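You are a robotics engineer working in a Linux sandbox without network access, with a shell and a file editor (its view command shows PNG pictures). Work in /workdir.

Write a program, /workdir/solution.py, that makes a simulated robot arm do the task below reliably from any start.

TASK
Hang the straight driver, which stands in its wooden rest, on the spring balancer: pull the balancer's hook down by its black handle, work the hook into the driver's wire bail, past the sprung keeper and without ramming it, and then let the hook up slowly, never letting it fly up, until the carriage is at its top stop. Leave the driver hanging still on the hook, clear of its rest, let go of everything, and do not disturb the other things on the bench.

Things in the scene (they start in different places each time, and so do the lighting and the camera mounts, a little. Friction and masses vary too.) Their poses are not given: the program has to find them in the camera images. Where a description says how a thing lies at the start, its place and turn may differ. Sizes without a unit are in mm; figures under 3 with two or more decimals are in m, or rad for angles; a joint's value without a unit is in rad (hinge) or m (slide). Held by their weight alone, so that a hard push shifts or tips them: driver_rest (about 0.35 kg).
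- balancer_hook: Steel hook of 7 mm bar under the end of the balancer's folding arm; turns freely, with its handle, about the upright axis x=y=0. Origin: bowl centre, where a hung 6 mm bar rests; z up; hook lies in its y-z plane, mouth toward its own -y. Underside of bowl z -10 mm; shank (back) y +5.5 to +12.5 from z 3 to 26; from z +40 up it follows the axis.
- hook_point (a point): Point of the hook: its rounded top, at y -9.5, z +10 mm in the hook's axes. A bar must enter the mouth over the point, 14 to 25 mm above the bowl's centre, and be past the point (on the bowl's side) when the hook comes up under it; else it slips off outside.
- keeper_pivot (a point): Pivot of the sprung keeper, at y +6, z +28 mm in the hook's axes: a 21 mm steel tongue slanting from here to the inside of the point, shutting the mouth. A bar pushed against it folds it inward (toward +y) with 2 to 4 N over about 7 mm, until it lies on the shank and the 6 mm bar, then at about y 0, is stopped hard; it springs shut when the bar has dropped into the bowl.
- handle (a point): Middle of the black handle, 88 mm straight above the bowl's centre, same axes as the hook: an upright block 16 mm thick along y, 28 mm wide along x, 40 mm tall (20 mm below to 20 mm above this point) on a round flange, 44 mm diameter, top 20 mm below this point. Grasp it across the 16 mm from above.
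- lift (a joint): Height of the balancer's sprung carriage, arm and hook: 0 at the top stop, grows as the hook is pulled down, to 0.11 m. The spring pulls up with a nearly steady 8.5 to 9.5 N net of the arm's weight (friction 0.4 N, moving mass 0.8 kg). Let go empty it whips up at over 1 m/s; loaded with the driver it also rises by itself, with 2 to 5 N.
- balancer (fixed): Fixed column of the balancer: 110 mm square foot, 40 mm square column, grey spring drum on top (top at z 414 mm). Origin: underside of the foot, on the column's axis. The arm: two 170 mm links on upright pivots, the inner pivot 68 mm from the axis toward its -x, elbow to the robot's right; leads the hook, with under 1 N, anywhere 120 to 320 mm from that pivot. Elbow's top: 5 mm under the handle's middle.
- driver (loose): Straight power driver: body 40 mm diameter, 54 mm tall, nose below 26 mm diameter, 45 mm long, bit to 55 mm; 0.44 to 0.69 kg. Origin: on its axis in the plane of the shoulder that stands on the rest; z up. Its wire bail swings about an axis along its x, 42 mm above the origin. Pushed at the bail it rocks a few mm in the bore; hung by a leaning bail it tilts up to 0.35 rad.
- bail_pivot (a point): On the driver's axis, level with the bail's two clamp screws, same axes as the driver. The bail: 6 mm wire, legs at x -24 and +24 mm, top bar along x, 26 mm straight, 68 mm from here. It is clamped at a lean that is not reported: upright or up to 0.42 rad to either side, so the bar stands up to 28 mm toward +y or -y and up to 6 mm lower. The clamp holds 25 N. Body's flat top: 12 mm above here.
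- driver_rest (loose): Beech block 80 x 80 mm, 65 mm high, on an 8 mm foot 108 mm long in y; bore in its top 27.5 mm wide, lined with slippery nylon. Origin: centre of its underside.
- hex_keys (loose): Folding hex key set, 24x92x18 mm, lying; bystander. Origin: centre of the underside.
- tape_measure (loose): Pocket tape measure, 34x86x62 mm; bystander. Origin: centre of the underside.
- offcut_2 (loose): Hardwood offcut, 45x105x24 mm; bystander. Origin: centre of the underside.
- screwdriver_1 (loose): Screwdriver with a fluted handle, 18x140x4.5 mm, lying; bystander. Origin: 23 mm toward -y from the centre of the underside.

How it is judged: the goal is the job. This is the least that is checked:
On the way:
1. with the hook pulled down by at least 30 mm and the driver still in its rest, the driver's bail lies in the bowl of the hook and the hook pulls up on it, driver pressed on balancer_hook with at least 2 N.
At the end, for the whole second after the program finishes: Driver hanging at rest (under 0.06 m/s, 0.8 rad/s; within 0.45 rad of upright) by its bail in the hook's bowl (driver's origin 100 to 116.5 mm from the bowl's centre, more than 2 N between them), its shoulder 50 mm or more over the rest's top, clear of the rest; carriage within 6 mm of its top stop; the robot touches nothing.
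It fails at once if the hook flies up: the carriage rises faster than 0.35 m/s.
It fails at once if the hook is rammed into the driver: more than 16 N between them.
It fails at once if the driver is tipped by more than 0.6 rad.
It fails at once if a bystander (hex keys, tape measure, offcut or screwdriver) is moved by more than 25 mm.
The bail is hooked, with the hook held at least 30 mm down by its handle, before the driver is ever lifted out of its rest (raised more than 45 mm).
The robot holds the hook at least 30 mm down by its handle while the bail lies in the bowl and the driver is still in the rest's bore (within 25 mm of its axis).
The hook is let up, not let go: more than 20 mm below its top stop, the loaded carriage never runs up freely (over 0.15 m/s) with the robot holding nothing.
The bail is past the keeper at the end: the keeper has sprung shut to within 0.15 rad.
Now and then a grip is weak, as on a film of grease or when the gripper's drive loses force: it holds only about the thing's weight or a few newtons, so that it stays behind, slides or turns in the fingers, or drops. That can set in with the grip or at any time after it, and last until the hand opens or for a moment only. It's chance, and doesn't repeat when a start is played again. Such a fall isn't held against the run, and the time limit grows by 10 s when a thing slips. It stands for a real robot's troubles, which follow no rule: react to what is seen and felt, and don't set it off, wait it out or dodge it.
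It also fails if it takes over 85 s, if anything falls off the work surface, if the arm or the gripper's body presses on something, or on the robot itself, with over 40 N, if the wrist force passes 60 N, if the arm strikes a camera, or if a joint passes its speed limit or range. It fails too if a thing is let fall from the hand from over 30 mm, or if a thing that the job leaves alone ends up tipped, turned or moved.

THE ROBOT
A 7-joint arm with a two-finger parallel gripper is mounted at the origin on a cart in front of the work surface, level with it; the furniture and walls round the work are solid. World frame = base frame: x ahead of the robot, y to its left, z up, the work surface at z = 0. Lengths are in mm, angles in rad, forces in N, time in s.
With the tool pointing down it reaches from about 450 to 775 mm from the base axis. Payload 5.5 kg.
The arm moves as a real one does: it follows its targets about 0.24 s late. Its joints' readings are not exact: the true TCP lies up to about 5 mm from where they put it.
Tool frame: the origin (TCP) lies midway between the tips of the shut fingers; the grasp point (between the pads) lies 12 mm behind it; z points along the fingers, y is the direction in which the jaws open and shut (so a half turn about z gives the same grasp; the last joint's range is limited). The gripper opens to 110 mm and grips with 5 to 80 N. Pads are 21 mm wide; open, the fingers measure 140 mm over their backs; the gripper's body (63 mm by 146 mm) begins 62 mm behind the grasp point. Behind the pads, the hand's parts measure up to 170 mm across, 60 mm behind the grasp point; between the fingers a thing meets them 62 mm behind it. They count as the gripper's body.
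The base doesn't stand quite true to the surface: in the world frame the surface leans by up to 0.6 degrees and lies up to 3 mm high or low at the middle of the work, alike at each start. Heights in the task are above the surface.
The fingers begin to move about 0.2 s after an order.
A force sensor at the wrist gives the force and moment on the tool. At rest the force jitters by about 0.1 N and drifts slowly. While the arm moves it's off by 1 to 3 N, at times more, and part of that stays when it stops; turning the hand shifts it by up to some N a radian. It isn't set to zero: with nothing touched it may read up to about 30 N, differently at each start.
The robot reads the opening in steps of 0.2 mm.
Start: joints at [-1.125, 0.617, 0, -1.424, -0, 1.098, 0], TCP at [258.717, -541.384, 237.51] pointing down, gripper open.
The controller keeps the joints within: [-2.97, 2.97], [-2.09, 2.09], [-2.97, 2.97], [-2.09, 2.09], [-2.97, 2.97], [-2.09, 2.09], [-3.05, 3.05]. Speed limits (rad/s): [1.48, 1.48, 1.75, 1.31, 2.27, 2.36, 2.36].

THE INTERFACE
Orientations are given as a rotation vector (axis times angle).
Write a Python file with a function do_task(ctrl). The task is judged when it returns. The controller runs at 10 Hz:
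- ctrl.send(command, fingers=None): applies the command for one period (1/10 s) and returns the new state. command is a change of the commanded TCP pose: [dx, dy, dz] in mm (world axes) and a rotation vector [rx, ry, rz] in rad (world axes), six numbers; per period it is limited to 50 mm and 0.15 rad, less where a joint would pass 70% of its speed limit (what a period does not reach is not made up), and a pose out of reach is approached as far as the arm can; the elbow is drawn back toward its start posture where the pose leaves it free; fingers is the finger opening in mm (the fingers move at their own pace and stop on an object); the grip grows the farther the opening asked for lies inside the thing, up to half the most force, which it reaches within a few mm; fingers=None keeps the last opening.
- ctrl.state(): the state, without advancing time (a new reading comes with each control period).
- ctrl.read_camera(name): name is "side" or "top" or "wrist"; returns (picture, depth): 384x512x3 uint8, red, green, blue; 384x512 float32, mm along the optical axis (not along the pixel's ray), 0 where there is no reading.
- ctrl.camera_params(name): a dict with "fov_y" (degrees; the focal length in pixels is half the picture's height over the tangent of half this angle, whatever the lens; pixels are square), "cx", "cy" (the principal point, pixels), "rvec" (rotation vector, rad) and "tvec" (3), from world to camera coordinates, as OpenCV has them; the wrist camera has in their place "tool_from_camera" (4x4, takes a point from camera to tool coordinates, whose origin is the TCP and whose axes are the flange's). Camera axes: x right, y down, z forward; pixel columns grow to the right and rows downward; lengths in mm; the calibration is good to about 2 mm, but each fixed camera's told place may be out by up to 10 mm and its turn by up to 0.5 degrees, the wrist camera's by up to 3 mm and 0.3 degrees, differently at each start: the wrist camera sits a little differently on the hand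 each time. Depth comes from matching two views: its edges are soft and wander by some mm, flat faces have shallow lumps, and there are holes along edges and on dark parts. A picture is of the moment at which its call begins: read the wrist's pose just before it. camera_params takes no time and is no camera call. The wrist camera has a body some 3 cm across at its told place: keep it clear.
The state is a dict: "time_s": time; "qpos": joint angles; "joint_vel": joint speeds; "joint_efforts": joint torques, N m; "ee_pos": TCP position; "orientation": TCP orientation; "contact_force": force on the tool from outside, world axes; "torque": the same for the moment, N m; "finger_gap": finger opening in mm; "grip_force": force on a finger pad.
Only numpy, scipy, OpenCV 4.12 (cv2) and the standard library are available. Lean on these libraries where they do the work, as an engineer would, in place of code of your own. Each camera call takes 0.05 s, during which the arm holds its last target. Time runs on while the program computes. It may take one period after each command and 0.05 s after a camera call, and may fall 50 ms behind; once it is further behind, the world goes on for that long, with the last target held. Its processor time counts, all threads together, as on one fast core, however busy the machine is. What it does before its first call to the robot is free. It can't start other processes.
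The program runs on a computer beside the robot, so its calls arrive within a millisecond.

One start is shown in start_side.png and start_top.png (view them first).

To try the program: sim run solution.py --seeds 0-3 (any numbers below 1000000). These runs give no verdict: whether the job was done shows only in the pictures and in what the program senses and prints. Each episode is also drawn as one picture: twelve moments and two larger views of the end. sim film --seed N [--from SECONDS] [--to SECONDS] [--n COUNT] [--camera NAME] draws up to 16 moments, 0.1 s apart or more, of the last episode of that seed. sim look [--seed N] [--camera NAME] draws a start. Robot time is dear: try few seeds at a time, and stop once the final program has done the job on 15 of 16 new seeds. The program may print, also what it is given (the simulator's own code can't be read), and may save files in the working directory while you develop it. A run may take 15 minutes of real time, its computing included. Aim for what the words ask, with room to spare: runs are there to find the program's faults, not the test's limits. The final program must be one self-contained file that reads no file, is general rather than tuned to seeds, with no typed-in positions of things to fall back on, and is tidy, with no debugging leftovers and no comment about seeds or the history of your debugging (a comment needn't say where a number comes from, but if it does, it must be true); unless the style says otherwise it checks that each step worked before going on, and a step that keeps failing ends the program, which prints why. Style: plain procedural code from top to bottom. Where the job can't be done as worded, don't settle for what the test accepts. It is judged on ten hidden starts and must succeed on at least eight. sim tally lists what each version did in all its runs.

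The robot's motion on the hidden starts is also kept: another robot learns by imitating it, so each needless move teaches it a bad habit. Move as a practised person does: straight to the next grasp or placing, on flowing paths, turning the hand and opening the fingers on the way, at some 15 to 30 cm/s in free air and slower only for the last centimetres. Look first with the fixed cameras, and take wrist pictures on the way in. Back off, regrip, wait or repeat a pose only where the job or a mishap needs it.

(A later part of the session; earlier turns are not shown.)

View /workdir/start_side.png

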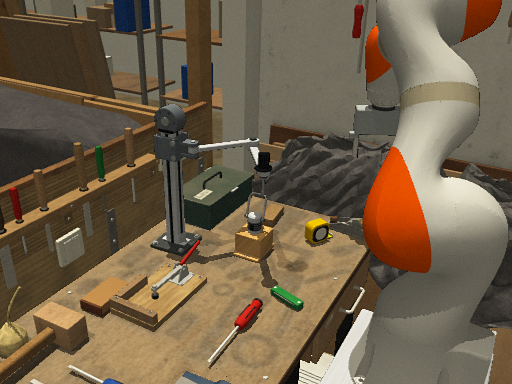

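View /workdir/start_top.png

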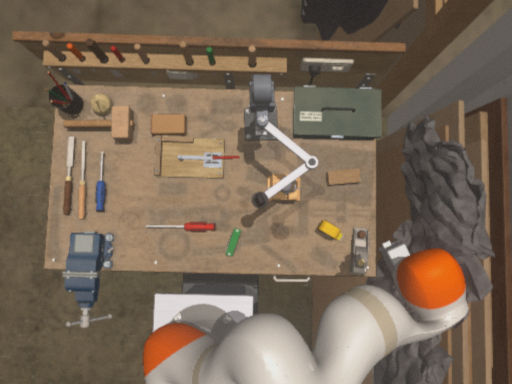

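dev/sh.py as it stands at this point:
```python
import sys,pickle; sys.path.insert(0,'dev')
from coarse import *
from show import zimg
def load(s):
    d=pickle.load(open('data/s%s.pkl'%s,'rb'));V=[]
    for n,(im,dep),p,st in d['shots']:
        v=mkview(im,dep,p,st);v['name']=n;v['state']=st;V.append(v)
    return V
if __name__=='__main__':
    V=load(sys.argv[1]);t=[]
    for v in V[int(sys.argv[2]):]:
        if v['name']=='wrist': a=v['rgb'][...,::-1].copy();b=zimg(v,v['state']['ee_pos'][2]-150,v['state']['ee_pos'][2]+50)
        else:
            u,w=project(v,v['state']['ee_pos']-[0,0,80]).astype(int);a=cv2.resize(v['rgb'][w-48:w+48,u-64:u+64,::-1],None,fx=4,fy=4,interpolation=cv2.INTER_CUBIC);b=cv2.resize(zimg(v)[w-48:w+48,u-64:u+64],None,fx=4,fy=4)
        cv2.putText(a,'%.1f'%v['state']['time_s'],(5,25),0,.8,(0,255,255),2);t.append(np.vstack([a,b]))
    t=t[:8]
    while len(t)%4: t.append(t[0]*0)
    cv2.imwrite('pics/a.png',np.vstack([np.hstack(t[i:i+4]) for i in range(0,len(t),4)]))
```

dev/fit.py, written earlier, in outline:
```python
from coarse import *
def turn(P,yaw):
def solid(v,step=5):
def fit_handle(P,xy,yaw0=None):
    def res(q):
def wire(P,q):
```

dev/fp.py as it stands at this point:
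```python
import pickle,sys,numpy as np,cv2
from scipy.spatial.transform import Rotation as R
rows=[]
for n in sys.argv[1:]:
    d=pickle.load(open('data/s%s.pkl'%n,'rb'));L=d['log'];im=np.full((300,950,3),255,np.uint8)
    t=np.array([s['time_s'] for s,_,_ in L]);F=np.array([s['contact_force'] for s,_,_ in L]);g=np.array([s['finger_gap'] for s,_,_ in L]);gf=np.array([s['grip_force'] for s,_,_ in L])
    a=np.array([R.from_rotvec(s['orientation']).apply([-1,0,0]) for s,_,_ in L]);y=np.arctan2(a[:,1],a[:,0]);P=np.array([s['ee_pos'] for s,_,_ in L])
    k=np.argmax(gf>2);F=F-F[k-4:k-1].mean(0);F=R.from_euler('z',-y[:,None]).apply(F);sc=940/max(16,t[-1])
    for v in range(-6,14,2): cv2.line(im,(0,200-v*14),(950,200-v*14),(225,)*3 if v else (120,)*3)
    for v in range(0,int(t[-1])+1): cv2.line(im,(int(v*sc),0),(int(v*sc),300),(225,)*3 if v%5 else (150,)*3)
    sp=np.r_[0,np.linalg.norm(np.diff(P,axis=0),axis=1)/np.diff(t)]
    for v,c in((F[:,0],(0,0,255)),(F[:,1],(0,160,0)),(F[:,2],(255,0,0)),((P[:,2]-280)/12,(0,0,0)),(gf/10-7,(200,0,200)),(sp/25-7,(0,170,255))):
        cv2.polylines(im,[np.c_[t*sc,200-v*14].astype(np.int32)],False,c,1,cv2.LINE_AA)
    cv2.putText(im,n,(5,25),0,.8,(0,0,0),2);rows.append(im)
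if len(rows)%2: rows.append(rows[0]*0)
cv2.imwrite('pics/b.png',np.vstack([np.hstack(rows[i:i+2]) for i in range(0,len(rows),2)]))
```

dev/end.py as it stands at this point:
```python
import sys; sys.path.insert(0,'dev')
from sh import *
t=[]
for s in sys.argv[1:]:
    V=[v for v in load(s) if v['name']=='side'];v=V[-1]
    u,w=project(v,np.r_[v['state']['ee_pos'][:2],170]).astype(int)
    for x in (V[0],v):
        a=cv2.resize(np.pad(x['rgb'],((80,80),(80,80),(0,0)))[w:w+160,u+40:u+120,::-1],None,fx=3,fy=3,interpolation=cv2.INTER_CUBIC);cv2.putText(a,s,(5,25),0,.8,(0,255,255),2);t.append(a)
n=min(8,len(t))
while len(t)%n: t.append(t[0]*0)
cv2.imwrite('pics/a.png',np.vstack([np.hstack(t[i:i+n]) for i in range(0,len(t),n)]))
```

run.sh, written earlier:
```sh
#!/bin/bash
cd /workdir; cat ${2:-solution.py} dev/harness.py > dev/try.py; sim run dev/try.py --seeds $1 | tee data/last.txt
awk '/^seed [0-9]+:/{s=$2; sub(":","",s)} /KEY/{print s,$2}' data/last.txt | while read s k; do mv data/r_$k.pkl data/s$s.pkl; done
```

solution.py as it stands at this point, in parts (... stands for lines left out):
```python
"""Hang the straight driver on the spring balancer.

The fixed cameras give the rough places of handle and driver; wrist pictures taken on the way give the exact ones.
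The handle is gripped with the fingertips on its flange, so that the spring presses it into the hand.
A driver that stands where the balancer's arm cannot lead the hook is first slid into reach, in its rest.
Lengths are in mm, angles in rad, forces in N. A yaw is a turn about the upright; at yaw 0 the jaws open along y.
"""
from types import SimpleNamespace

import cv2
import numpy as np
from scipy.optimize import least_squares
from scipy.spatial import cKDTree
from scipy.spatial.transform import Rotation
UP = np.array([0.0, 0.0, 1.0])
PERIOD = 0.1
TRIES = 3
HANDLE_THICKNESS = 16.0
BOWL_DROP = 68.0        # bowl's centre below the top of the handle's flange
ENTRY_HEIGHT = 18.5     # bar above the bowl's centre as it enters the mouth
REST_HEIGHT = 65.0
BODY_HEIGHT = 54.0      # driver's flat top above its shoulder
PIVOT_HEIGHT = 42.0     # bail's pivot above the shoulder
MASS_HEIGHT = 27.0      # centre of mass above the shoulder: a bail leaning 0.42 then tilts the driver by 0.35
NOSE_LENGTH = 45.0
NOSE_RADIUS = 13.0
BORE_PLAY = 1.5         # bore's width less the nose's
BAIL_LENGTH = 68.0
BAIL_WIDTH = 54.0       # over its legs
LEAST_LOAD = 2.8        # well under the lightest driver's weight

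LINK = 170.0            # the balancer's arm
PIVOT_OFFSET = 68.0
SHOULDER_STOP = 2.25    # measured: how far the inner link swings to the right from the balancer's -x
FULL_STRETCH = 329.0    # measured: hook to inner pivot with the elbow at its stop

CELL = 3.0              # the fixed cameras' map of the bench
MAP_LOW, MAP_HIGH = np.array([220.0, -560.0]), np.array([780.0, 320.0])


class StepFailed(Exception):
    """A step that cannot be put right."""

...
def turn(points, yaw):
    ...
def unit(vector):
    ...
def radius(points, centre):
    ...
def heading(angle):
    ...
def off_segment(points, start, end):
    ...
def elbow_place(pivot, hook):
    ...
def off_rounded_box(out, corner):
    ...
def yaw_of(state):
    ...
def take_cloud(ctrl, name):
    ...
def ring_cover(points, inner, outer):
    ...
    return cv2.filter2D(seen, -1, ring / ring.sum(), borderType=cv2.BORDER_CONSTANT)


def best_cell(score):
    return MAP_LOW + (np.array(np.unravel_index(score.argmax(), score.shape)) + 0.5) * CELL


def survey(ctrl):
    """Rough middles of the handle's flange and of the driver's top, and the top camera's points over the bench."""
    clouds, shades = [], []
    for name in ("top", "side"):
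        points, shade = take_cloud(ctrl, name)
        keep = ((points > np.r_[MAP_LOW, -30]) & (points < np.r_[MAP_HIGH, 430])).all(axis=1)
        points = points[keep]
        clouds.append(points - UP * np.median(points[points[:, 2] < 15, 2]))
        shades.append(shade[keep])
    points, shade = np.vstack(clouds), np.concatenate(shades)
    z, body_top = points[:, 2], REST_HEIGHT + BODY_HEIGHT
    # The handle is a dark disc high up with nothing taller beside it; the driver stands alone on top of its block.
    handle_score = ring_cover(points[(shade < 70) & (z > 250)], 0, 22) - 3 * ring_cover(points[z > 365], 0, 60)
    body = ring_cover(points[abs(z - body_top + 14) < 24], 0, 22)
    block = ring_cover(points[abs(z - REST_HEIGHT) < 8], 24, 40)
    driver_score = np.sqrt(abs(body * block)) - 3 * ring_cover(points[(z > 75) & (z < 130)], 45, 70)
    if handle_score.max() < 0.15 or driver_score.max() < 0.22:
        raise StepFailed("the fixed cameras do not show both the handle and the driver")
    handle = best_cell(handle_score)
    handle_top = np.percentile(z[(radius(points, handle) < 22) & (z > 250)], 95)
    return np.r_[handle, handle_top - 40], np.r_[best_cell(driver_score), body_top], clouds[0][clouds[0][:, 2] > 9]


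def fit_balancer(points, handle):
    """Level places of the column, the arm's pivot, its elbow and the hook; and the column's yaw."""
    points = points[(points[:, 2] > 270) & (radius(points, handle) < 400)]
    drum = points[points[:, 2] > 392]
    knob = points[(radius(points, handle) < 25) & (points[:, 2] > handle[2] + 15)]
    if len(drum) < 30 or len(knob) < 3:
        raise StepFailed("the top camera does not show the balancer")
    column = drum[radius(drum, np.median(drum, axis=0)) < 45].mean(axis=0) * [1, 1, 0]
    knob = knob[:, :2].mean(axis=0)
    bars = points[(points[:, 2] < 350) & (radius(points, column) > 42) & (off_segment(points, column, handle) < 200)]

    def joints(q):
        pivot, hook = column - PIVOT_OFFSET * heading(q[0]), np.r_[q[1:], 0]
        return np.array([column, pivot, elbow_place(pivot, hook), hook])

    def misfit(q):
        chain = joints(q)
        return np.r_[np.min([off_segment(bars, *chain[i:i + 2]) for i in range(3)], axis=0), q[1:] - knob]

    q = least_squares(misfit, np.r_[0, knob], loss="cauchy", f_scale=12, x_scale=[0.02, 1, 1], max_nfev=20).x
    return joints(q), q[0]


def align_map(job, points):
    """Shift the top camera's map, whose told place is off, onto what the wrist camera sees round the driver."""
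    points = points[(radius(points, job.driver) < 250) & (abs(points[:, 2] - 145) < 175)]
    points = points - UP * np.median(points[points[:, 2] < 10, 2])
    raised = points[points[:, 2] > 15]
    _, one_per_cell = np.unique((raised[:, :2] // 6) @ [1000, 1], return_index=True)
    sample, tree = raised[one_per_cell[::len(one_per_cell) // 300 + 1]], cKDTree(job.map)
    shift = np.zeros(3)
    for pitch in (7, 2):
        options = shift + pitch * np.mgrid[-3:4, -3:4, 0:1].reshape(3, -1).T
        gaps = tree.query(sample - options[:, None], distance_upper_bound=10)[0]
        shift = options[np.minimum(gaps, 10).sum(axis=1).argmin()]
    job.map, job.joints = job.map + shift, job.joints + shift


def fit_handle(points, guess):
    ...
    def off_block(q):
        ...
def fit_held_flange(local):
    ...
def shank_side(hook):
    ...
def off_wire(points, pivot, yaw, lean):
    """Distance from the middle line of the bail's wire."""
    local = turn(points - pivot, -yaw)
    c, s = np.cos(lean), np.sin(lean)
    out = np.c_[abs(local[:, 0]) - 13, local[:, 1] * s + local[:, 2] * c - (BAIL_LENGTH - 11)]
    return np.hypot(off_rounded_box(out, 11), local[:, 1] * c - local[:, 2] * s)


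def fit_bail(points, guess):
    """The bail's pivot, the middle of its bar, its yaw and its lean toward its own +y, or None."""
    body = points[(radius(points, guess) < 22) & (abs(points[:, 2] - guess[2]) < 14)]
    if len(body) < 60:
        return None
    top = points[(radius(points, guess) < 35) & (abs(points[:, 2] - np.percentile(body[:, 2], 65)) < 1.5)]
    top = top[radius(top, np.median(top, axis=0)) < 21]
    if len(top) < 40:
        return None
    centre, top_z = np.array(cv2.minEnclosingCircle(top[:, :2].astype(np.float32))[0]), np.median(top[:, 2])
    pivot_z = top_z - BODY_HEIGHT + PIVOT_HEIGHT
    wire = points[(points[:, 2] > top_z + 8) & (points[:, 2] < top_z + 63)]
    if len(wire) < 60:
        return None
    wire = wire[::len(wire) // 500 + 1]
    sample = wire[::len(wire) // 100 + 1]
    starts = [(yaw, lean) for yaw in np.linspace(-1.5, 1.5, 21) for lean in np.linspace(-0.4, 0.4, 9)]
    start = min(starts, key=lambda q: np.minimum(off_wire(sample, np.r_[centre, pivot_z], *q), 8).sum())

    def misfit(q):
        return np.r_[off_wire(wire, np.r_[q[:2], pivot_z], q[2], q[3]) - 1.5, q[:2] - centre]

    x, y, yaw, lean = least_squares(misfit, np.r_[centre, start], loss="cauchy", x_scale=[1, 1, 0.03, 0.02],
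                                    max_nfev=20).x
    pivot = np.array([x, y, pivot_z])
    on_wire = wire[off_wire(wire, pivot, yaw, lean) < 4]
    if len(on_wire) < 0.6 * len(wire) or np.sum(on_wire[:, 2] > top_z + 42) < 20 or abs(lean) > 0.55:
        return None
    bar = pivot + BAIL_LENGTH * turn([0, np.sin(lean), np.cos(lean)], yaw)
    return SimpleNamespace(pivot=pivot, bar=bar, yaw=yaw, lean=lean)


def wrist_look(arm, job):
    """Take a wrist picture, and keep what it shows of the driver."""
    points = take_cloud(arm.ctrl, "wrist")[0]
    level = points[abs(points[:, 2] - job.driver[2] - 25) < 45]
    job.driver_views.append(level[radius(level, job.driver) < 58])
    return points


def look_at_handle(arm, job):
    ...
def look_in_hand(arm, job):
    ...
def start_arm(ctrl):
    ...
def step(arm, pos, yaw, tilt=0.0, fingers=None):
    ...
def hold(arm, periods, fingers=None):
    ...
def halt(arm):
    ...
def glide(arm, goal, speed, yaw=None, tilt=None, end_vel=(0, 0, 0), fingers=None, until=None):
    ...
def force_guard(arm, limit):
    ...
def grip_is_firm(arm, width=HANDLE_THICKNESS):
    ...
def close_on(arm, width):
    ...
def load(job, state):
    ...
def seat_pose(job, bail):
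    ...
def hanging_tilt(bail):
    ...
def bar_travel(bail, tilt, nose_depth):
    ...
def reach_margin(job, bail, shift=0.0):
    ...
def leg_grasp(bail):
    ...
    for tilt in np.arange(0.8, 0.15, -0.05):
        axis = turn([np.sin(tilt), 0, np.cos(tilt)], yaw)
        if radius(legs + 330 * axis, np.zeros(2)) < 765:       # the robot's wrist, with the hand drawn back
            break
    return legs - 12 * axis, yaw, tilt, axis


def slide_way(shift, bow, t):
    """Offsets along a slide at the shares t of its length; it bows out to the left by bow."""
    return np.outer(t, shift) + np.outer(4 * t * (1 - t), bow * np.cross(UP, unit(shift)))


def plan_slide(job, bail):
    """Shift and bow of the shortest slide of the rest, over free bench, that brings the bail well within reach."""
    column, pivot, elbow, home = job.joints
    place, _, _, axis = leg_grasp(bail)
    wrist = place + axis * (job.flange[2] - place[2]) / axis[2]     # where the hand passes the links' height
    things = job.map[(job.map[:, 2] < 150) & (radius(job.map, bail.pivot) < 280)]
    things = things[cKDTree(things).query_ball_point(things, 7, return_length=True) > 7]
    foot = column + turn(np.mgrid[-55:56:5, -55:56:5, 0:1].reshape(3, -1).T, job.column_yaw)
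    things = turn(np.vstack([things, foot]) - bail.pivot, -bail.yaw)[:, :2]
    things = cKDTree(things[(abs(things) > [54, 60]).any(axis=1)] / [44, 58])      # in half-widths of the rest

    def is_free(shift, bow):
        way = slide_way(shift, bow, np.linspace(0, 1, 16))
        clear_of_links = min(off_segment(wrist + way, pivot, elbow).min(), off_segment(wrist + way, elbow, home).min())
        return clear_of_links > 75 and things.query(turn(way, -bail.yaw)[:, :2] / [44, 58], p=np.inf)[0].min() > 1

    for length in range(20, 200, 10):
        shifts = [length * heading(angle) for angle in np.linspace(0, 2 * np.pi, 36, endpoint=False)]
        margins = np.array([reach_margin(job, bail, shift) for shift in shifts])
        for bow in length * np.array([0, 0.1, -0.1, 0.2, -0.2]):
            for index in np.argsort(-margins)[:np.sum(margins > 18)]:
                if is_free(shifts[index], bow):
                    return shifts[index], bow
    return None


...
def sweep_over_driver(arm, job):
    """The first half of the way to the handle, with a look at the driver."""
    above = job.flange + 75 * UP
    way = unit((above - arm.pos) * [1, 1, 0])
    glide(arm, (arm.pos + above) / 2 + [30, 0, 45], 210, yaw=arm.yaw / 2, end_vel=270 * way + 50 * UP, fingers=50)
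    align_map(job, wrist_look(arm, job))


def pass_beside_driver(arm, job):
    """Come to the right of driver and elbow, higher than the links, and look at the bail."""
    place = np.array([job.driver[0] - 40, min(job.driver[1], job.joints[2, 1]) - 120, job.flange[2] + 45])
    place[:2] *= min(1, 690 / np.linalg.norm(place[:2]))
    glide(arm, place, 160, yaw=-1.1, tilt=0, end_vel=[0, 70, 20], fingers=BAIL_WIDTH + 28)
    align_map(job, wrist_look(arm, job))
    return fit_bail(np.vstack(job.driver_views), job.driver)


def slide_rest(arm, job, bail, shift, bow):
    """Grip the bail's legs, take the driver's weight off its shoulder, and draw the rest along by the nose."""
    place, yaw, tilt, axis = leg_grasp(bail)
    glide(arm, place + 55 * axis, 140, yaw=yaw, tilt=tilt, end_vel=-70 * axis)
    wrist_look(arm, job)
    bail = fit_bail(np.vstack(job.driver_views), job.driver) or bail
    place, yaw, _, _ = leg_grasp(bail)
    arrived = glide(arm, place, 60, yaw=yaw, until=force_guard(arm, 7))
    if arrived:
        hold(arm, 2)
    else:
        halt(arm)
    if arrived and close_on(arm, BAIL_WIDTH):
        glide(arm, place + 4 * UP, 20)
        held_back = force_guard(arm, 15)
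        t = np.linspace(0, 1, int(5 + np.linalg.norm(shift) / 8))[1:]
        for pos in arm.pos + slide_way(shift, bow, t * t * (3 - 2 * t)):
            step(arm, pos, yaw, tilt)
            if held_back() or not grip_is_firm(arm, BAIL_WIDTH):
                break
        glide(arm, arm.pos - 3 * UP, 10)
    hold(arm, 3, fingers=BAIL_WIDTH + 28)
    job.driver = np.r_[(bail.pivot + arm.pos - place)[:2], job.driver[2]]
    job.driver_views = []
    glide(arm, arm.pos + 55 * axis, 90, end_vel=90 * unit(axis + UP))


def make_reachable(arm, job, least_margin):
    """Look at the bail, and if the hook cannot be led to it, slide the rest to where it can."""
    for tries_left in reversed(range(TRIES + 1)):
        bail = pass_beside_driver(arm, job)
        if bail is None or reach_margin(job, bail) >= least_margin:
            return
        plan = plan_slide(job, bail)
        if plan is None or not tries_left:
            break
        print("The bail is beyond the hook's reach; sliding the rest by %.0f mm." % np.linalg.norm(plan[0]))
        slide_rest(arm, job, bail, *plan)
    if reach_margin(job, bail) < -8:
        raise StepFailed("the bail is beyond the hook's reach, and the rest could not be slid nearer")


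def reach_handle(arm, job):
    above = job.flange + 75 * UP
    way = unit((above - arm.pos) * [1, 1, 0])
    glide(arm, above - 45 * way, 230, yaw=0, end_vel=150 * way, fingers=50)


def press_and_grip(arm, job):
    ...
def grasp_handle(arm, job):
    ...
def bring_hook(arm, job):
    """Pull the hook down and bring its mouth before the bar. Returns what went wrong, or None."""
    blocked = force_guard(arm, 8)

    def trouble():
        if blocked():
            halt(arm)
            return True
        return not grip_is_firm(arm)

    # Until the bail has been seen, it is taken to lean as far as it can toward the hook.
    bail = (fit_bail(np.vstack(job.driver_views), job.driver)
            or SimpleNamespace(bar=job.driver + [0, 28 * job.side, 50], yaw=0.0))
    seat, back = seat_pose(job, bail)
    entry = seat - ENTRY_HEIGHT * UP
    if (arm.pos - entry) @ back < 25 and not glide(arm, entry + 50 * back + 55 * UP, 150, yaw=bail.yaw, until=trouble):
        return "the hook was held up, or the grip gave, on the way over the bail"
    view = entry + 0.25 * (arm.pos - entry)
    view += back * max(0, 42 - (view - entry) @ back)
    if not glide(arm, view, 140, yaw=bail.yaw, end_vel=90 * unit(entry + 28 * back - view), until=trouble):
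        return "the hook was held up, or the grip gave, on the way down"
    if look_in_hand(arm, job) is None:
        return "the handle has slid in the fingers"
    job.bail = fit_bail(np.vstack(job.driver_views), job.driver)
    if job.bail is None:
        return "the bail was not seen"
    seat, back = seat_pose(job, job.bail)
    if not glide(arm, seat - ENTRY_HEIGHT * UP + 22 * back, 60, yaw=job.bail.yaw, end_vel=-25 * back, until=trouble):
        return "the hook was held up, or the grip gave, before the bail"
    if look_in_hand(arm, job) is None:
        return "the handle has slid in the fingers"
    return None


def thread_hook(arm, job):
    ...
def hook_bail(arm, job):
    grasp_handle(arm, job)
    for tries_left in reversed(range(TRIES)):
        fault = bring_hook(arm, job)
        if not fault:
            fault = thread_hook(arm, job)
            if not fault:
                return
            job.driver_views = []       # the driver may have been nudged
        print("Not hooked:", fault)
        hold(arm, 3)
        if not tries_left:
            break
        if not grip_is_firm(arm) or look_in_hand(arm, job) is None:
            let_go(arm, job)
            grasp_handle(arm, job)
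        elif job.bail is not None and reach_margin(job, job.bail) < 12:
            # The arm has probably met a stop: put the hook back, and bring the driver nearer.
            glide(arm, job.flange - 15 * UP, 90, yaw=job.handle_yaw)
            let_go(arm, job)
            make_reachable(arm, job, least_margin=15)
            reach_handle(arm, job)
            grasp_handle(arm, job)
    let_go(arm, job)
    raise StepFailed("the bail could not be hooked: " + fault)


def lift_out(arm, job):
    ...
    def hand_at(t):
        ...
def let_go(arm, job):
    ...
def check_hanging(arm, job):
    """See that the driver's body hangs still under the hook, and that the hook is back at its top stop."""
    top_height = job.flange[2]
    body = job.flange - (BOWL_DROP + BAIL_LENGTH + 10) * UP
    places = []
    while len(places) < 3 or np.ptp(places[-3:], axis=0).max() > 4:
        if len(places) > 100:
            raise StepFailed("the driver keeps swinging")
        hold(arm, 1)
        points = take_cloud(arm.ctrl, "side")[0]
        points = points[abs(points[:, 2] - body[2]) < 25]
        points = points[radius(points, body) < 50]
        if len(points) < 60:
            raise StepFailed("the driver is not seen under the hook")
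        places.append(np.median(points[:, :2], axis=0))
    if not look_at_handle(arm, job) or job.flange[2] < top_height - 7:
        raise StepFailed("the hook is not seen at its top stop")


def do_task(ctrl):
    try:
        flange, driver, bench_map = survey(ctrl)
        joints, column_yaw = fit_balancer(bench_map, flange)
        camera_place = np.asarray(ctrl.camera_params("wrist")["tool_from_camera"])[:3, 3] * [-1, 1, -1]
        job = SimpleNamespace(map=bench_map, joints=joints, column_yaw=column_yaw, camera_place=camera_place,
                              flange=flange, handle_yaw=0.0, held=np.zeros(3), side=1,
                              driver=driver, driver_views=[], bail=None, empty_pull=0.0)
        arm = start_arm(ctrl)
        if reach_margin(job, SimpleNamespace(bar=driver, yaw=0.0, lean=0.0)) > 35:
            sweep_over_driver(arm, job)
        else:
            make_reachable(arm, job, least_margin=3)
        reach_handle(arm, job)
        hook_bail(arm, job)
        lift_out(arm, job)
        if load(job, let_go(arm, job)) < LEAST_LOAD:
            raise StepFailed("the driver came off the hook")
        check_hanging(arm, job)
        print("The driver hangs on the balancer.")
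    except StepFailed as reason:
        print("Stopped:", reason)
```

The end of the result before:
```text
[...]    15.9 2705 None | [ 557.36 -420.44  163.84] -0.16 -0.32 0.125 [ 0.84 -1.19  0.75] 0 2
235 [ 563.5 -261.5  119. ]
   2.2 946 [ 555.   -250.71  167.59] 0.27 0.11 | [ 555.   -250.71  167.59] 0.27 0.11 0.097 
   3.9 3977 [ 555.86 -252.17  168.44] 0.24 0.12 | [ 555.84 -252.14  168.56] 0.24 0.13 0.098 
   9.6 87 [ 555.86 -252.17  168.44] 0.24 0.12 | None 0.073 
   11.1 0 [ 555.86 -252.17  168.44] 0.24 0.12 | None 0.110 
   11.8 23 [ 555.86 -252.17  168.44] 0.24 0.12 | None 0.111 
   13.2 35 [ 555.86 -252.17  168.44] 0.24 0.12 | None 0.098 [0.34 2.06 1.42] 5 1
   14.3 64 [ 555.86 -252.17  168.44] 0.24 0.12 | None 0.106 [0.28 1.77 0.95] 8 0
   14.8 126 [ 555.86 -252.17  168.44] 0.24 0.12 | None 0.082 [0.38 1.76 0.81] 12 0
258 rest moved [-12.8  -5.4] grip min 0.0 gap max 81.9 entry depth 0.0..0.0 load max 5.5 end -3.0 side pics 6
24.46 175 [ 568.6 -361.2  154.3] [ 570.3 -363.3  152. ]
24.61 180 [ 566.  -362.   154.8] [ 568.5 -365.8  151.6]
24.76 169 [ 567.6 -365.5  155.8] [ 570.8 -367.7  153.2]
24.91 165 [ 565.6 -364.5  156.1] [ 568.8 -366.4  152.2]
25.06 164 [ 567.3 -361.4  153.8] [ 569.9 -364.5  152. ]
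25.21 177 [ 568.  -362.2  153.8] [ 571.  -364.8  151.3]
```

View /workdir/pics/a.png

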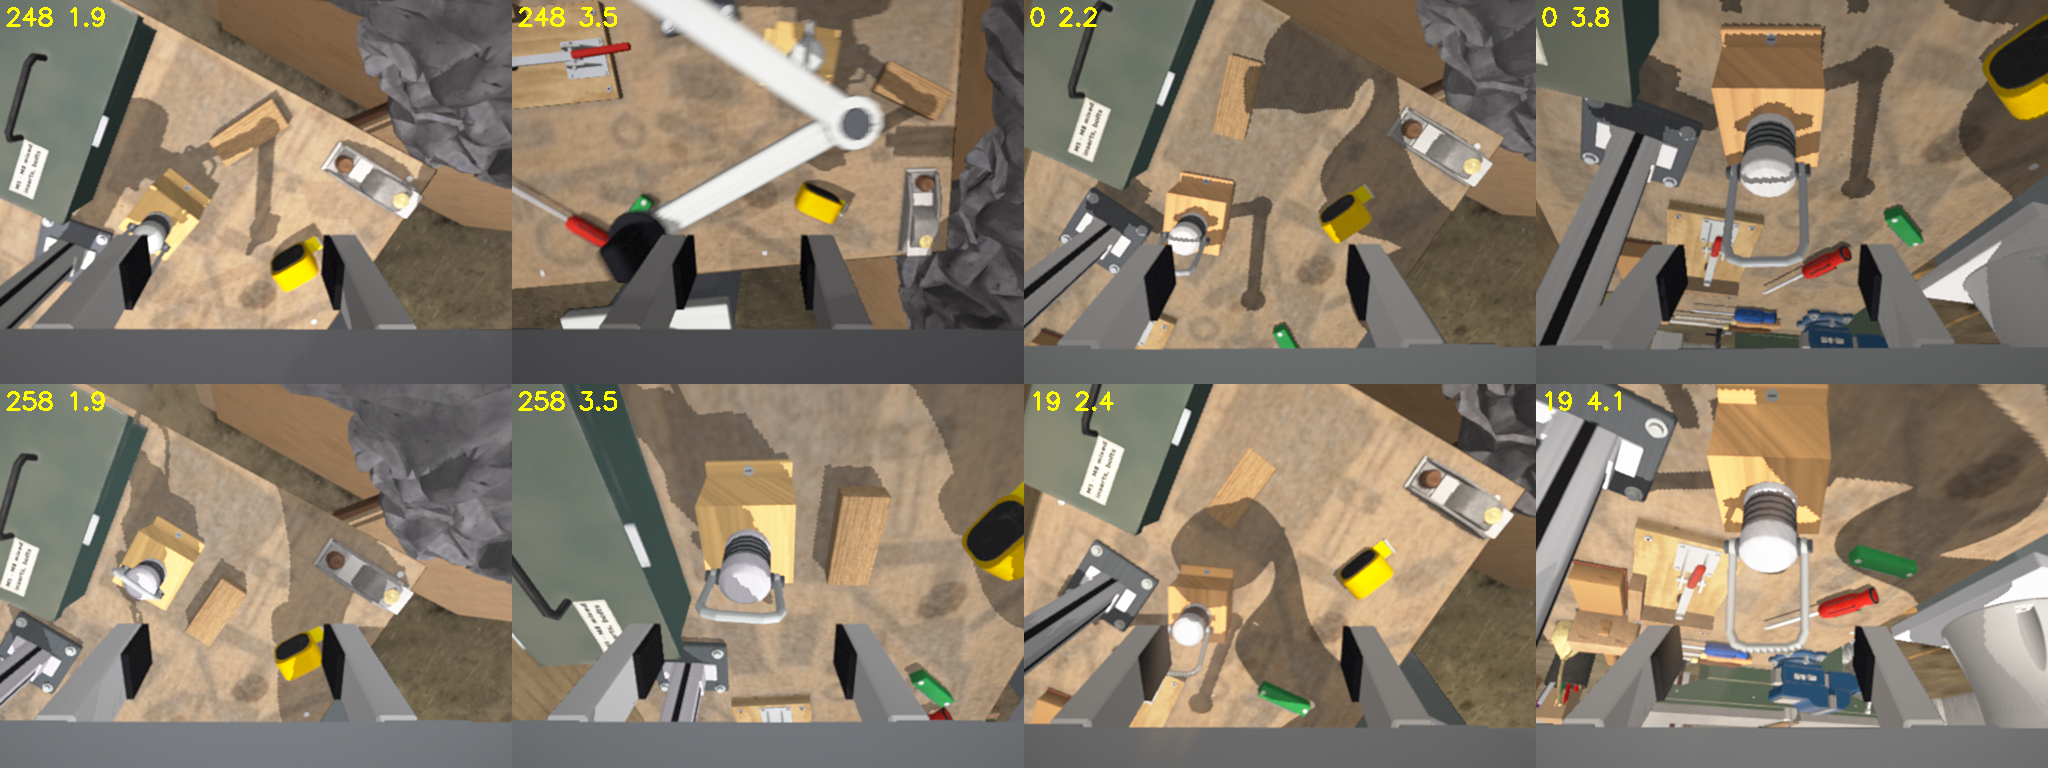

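```bash
cd /workdir; python3 - <<'E'
s=open('solution.py').read()
def rep(a,b):
    global s
    assert s.count(a)==1,a
    s=s.replace(a,b)
def between(a,b): return s[s.index(a):s.index(b)]
rep(between("def survey(ctrl)","def fit_balancer"),'''def over_bench(points):
    """The points within the map, with heights counted from the bench, and which ones they are."""
    keep = ((points > np.r_[MAP_LOW, -30]) & (points < np.r_[MAP_HIGH, 430])).all(axis=1)
    points = points[keep]
    return points - UP * np.median(points[points[:, 2] < 15, 2]), keep


def find_driver(points):
    """Rough middle of the driver's top, or None: a body that stands alone on top of a block."""
    z, body_top = points[:, 2], REST_HEIGHT + BODY_HEIGHT
    body = ring_cover(points[abs(z - body_top + 14) < 24], 0, 22)
    block = ring_cover(points[abs(z - REST_HEIGHT) < 8], 24, 40)
    score = np.sqrt(abs(body * block)) - 3 * ring_cover(points[(z > 75) & (z < 130)], 45, 70)
    return np.r_[best_cell(score), body_top] if score.max() > 0.22 else None


def find_handle(points, shade):
    """Rough middle of the handle's flange, or None: a dark disc high up with nothing taller beside it."""
    z = points[:, 2]
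    score = ring_cover(points[(shade < 70) & (z > 250)], 0, 22) - 3 * ring_cover(points[z > 365], 0, 60)
    if score.max() < 0.15:
        return None
    middle = best_cell(score)
    return np.r_[middle, np.percentile(z[(radius(points, middle) < 22) & (z > 250)], 95) - 40]


def survey(ctrl):
    """Rough places of the handle's flange and the driver's top, and a map of what the top camera sees."""
    clouds, shades = [], []
    for name in ("top", "side"):
        points, shade = take_cloud(ctrl, name)
        points, keep = over_bench(points)
        clouds.append(points)
        shades.append(shade[keep])
    points = np.vstack(clouds)
    flange, driver = find_handle(points, np.concatenate(shades)), find_driver(points)
    if flange is None or driver is None:
        raise StepFailed("the fixed cameras do not show both the handle and the driver")
    return flange, driver, clouds[0][clouds[0][:, 2] > 9]


''')
rep('''    points = points[(radius(points, job.driver) < 250) & (abs(points[:, 2] - 145) < 175)]
    points = points - UP * np.median(points[points[:, 2] < 10, 2])
    raised = points[points[:, 2] > 15]
''','''    raised = points[(points[:, 2] > 15) & (points[:, 2] < 320) & (radius(points, job.driver) < 250)]
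    if job.map_is_aligned or len(raised) < 500:
        return
''')
rep("job.map, job.joints = job.map + shift, job.joints + shift","job.map, job.joints, job.map_is_aligned = job.map + shift, job.joints + shift, True")
rep("job = SimpleNamespace(map=bench_map, joints=joints, column_yaw=column_yaw, camera_place=camera_place,\n                              flange=",
    "job = SimpleNamespace(map=bench_map, map_is_aligned=False, joints=joints, column_yaw=column_yaw,\n                              camera_place=camera_place, flange=")
rep('''def fit_bail(points, guess):
    """The bail's pivot, the middle of its bar, its yaw and its lean toward its own +y, or None."""
''','''def fit_bail(job):
    """The bail's pivot, the middle of its bar, its yaw and its lean toward its own +y, or None."""
    points, guess = np.vstack(job.driver_views), job.driver
    points = points[radius(points, guess) < 58]
''')
s=s.replace("fit_bail(np.vstack(job.driver_views), job.driver)","fit_bail(job)")
rep('''keep what it shows of the driver."""''','''keep what it shows at the height of the driver's top and bail."""''')
rep('''    level = points[abs(points[:, 2] - job.driver[2] - 25) < 45]
    job.driver_views.append(level[radius(level, job.driver) < 58])
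''','''    job.driver_views.append(points[abs(points[:, 2] - job.driver[2] - 25) < 45])
''')
rep('''fingers=50)
    align_map(job, wrist_look(arm, job))
''','''fingers=50)
    align_map(job, over_bench(wrist_look(arm, job))[0])
''')
rep('''    glide(arm, place, 160, yaw=-1.1, tilt=0, end_vel=[0, 70, 20], fingers=BAIL_WIDTH + 28)
    align_map(job, wrist_look(arm, job))
''','''    glide(arm, place, 160, yaw=-0.75, tilt=0, end_vel=[0, 70, 20], fingers=40)
    points = over_bench(wrist_look(arm, job))[0]
    align_map(job, points)
    driver = find_driver(points)
    if driver is not None:
        job.driver = driver
''')
rep("yaw=yaw, tilt=tilt, end_vel=-70 * axis)","yaw=yaw, tilt=tilt, end_vel=-70 * axis, fingers=BAIL_WIDTH + 28)")
rep('''    things = turn(np.vstack([things, foot]) - bail.pivot, -bail.yaw)[:, :2]
    things = cKDTree(things[(abs(things) > [54, 60]).any(axis=1)] / [44, 58])      # in half-widths of the rest
''','''    things = turn(off_rest(np.vstack([things, foot]), bail) - bail.pivot, -bail.yaw)
    half_size = np.array([44.0, 58.0])      # of the rest's foot, with a little room
    things = cKDTree(things[:, :2] / half_size)
''')
rep("turn(way, -bail.yaw)[:, :2] / [44, 58], p","turn(way, -bail.yaw)[:, :2] / half_size, p")
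rep('''def slide_way''','''def off_rest(points, bail):
    """The points that do not belong to the driver and its rest."""
    return points[(abs(turn(points - bail.pivot, -bail.yaw)[:, :2]) > [54, 60]).any(axis=1)]


def slide_way''')
rep("    for length in range(20, 200, 10):","    for least_margin, length in product((18, 8), range(20, 200, 10)):")
rep("margins > 18","margins > least_margin")
rep("from types import","from itertools import product\nfrom types import")
rep('''    job.driver_views = []
    glide(arm, arm.pos + 55''','''    job.driver_views, job.map = [], off_rest(job.map, bail)
    glide(arm, arm.pos + 55''')
rep("    if reach_margin(job, bail) < -8:","    if reach_margin(job, bail) < -REACH_DOUBT:")
rep("FULL_STRETCH = 329.0    # measured: hook to inner pivot with the elbow at its stop\n","FULL_STRETCH = 329.0    # measured: hook to inner pivot with the elbow at its stop\nREACH_DOUBT = 4.0       # how far the estimate of these stops may be off\n")
rep("least_margin=3)","least_margin=REACH_DOUBT)")
rep('''    # Until the bail has been seen, it is taken to lean as far as it can toward the hook.
    bail = (fit_bail(job)
            or SimpleNamespace(bar=job.driver + [0, 28 * job.side, 50], yaw=0.0))
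''','''    job.bail = fit_bail(job)
    if job.bail is not None and reach_margin(job, job.bail) < -REACH_DOUBT:
        return "the bail is beyond the hook's reach"
    # Until the bail has been seen, it is taken to lean as far as it can toward the hook.
    bail = job.bail or SimpleNamespace(bar=job.driver + [0, 28 * job.side, 50], yaw=0.0)
''')
rep("# The arm has probably met a stop: put","# The arm's stops are probably to blame: put")
rep(".max() > 4:",".max() > 5:")
open('solution.py','w').write(s)
E
cat > dev/by.py <<'E'
import sys,pickle; sys.path.insert(0,'dev')
from sh import *
from fit import solid
from scipy import ndimage as ni
for n in sys.argv[1:]:
    V=[v for v in load(n) if v['name']=='side'];a,b=V[0],V[-1];d=a['depth']
    r,c=np.mgrid[:384,:512];P=np.stack([(c-a['c'][0])/a['f']*d,(r-a['c'][1])/a['f']*d,d],-1)@a['R'].T+a['eye']
    k=(d>0)&(P[...,0]>290)&(P[...,0]<760)&(P[...,1]>-540)&(P[...,1]<250);z0=np.median(P[k&(P[...,2]<15),2])
    hx=b['state']['ee_pos'][:2];gone=k&(P[...,2]>z0+9)&(P[...,2]<z0+75)&(b['depth']>d+18)&(np.linalg.norm(P[...,:2]-hx,axis=-1)>95)
    gone=ni.binary_opening(gone,np.ones((3,3)));print(n,'low pixels vacated away from the rest:',gone.sum(),P[gone].mean(0).round() if gone.any() else '')
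E
python3 dev/by.py 211 235 229 19 258 248 0;S="248 242 241 210"; for s in $S; do dev/run.sh $s | grep -v -e KEY -e drawn -e printed -e '1 run' | cut -c1-260; done;python3 dev/fp.py $S; python3 dev/end.py $S; python3 dev/by.py $S
```

View /workdir/pics/b.png

View /workdir/pics/a.png

```text
211 low pixels vacated away from the rest: 0 
235 low pixels vacated away from the rest: 122 [ 592. -229.   39.]
229 low pixels vacated away from the rest: 0 
19 low pixels vacated away from the rest: 0 
258 low pixels vacated away from the rest: 0 
248 low pixels vacated away from the rest: 0 
0 low pixels vacated away from the rest: 81 [ 605. -241.   31.]
seed 248: ran (24.04 s, 0.34 s of it while the program computed)
  peaks (forces smoothed over 0.04 s; joint_speed as a share of its limit): {'wrist_N': 10.27, 'joint_speed': 0.45}
    plan namespace(pivot=array([ 554.63, -323.66,   99.06]), bar=array([ 555.57, -316.77,  166.7 ]), yaw=np.float64(-0.13500171737640426), lean=np.float64(0.10242973901521693)) margin -15 (array([-40.,   0.,   0.]), np.float64(0.0)) tilt 0.80
    The bail is beyond the hook's reach; sliding the rest by 40 mm.
    bail [ 517.83 -313.57  167.39] yaw -0.14 lean 0.07 held [ 0.29 -0.62  0.11] side 1 seat z 235.3
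    The driver hangs on the balancer.
seed 242: ran (27.02 s, 0.12 s of it while the program computed)
  peaks (forces smoothed over 0.04 s; joint_speed as a share of its limit): {'wrist_N': 10.28, 'joint_speed': 0.45}
    plan namespace(pivot=array([ 590.24, -306.9 ,   99.89]), bar=array([ 590.35, -294.21,  166.69]), yaw=np.float64(-0.008233115152662089), lean=np.float64(0.18766177944246684)) margin -89 (array([ -89.99, -107.25,    0.  ]), np.float64(0.0)) tilt 0.60
    The bail is beyond the hook's reach; sliding the rest by 140 mm.
    bail [ 502.33 -396.84  167.4 ] yaw -0.01 lean 0.15 held [0.76 1.72 1.39] side 1 seat z 234.0
    The driver hangs on the balancer.
seed 241: ran (23.96 s, 0.06 s of it while the program computed)
  peaks (forces smoothed over 0.04 s; joint_speed as a share of its limit): {'wrist_N': 10.1, 'joint_speed': 0.4}
    plan namespace(pivot=array([ 507.4 , -305.8 ,  100.02]), bar=array([ 508.3 , -298.34,  167.6 ]), yaw=np.float64(-0.12111264739348784), lean=np.float64(0.11079038128784004)) margin 4 (array([-19.7 ,   3.47,   0.  ]), np.float64(0.0)) tilt 0.80
    The bail is beyond the hook's reach; sliding the rest by 20 mm.
    bail [ 488.71 -295.27  167.58] yaw -0.14 lean 0.08 held [0.06 1.73 0.13] side 1 seat z 235.5
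    The driver hangs on the balancer.
seed 210: ran (23.98 s, 0.18 s of it while the program computed)
  peaks (forces smoothed over 0.04 s; joint_speed as a share of its limit): {'wrist_N': 10.22, 'joint_speed': 0.39}
    plan namespace(pivot=array([ 515.9 , -308.87,  100.15]), bar=array([ 516.87, -300.44,  167.62]), yaw=np.float64(-0.11459824585230693), lean=np.float64(0.12507142301546534)) margin 3 (array([-19.7 ,   3.47,   0.  ]), np.float64(0.0)) tilt 0.80
    The bail is beyond the hook's reach; sliding the rest by 20 mm.
    bail [ 497.85 -296.52  167.88] yaw -0.13 lean 0.08 held [-0.01  0.29  0.49] side 1 seat z 235.4
    The driver hangs on the balancer.
248 low pixels vacated away from the rest: 0 
242 low pixels vacated away from the rest: 827 [ 591. -283.   43.]
241 low pixels vacated away from the rest: 0 
210 low pixels vacated away from the rest: 0
```

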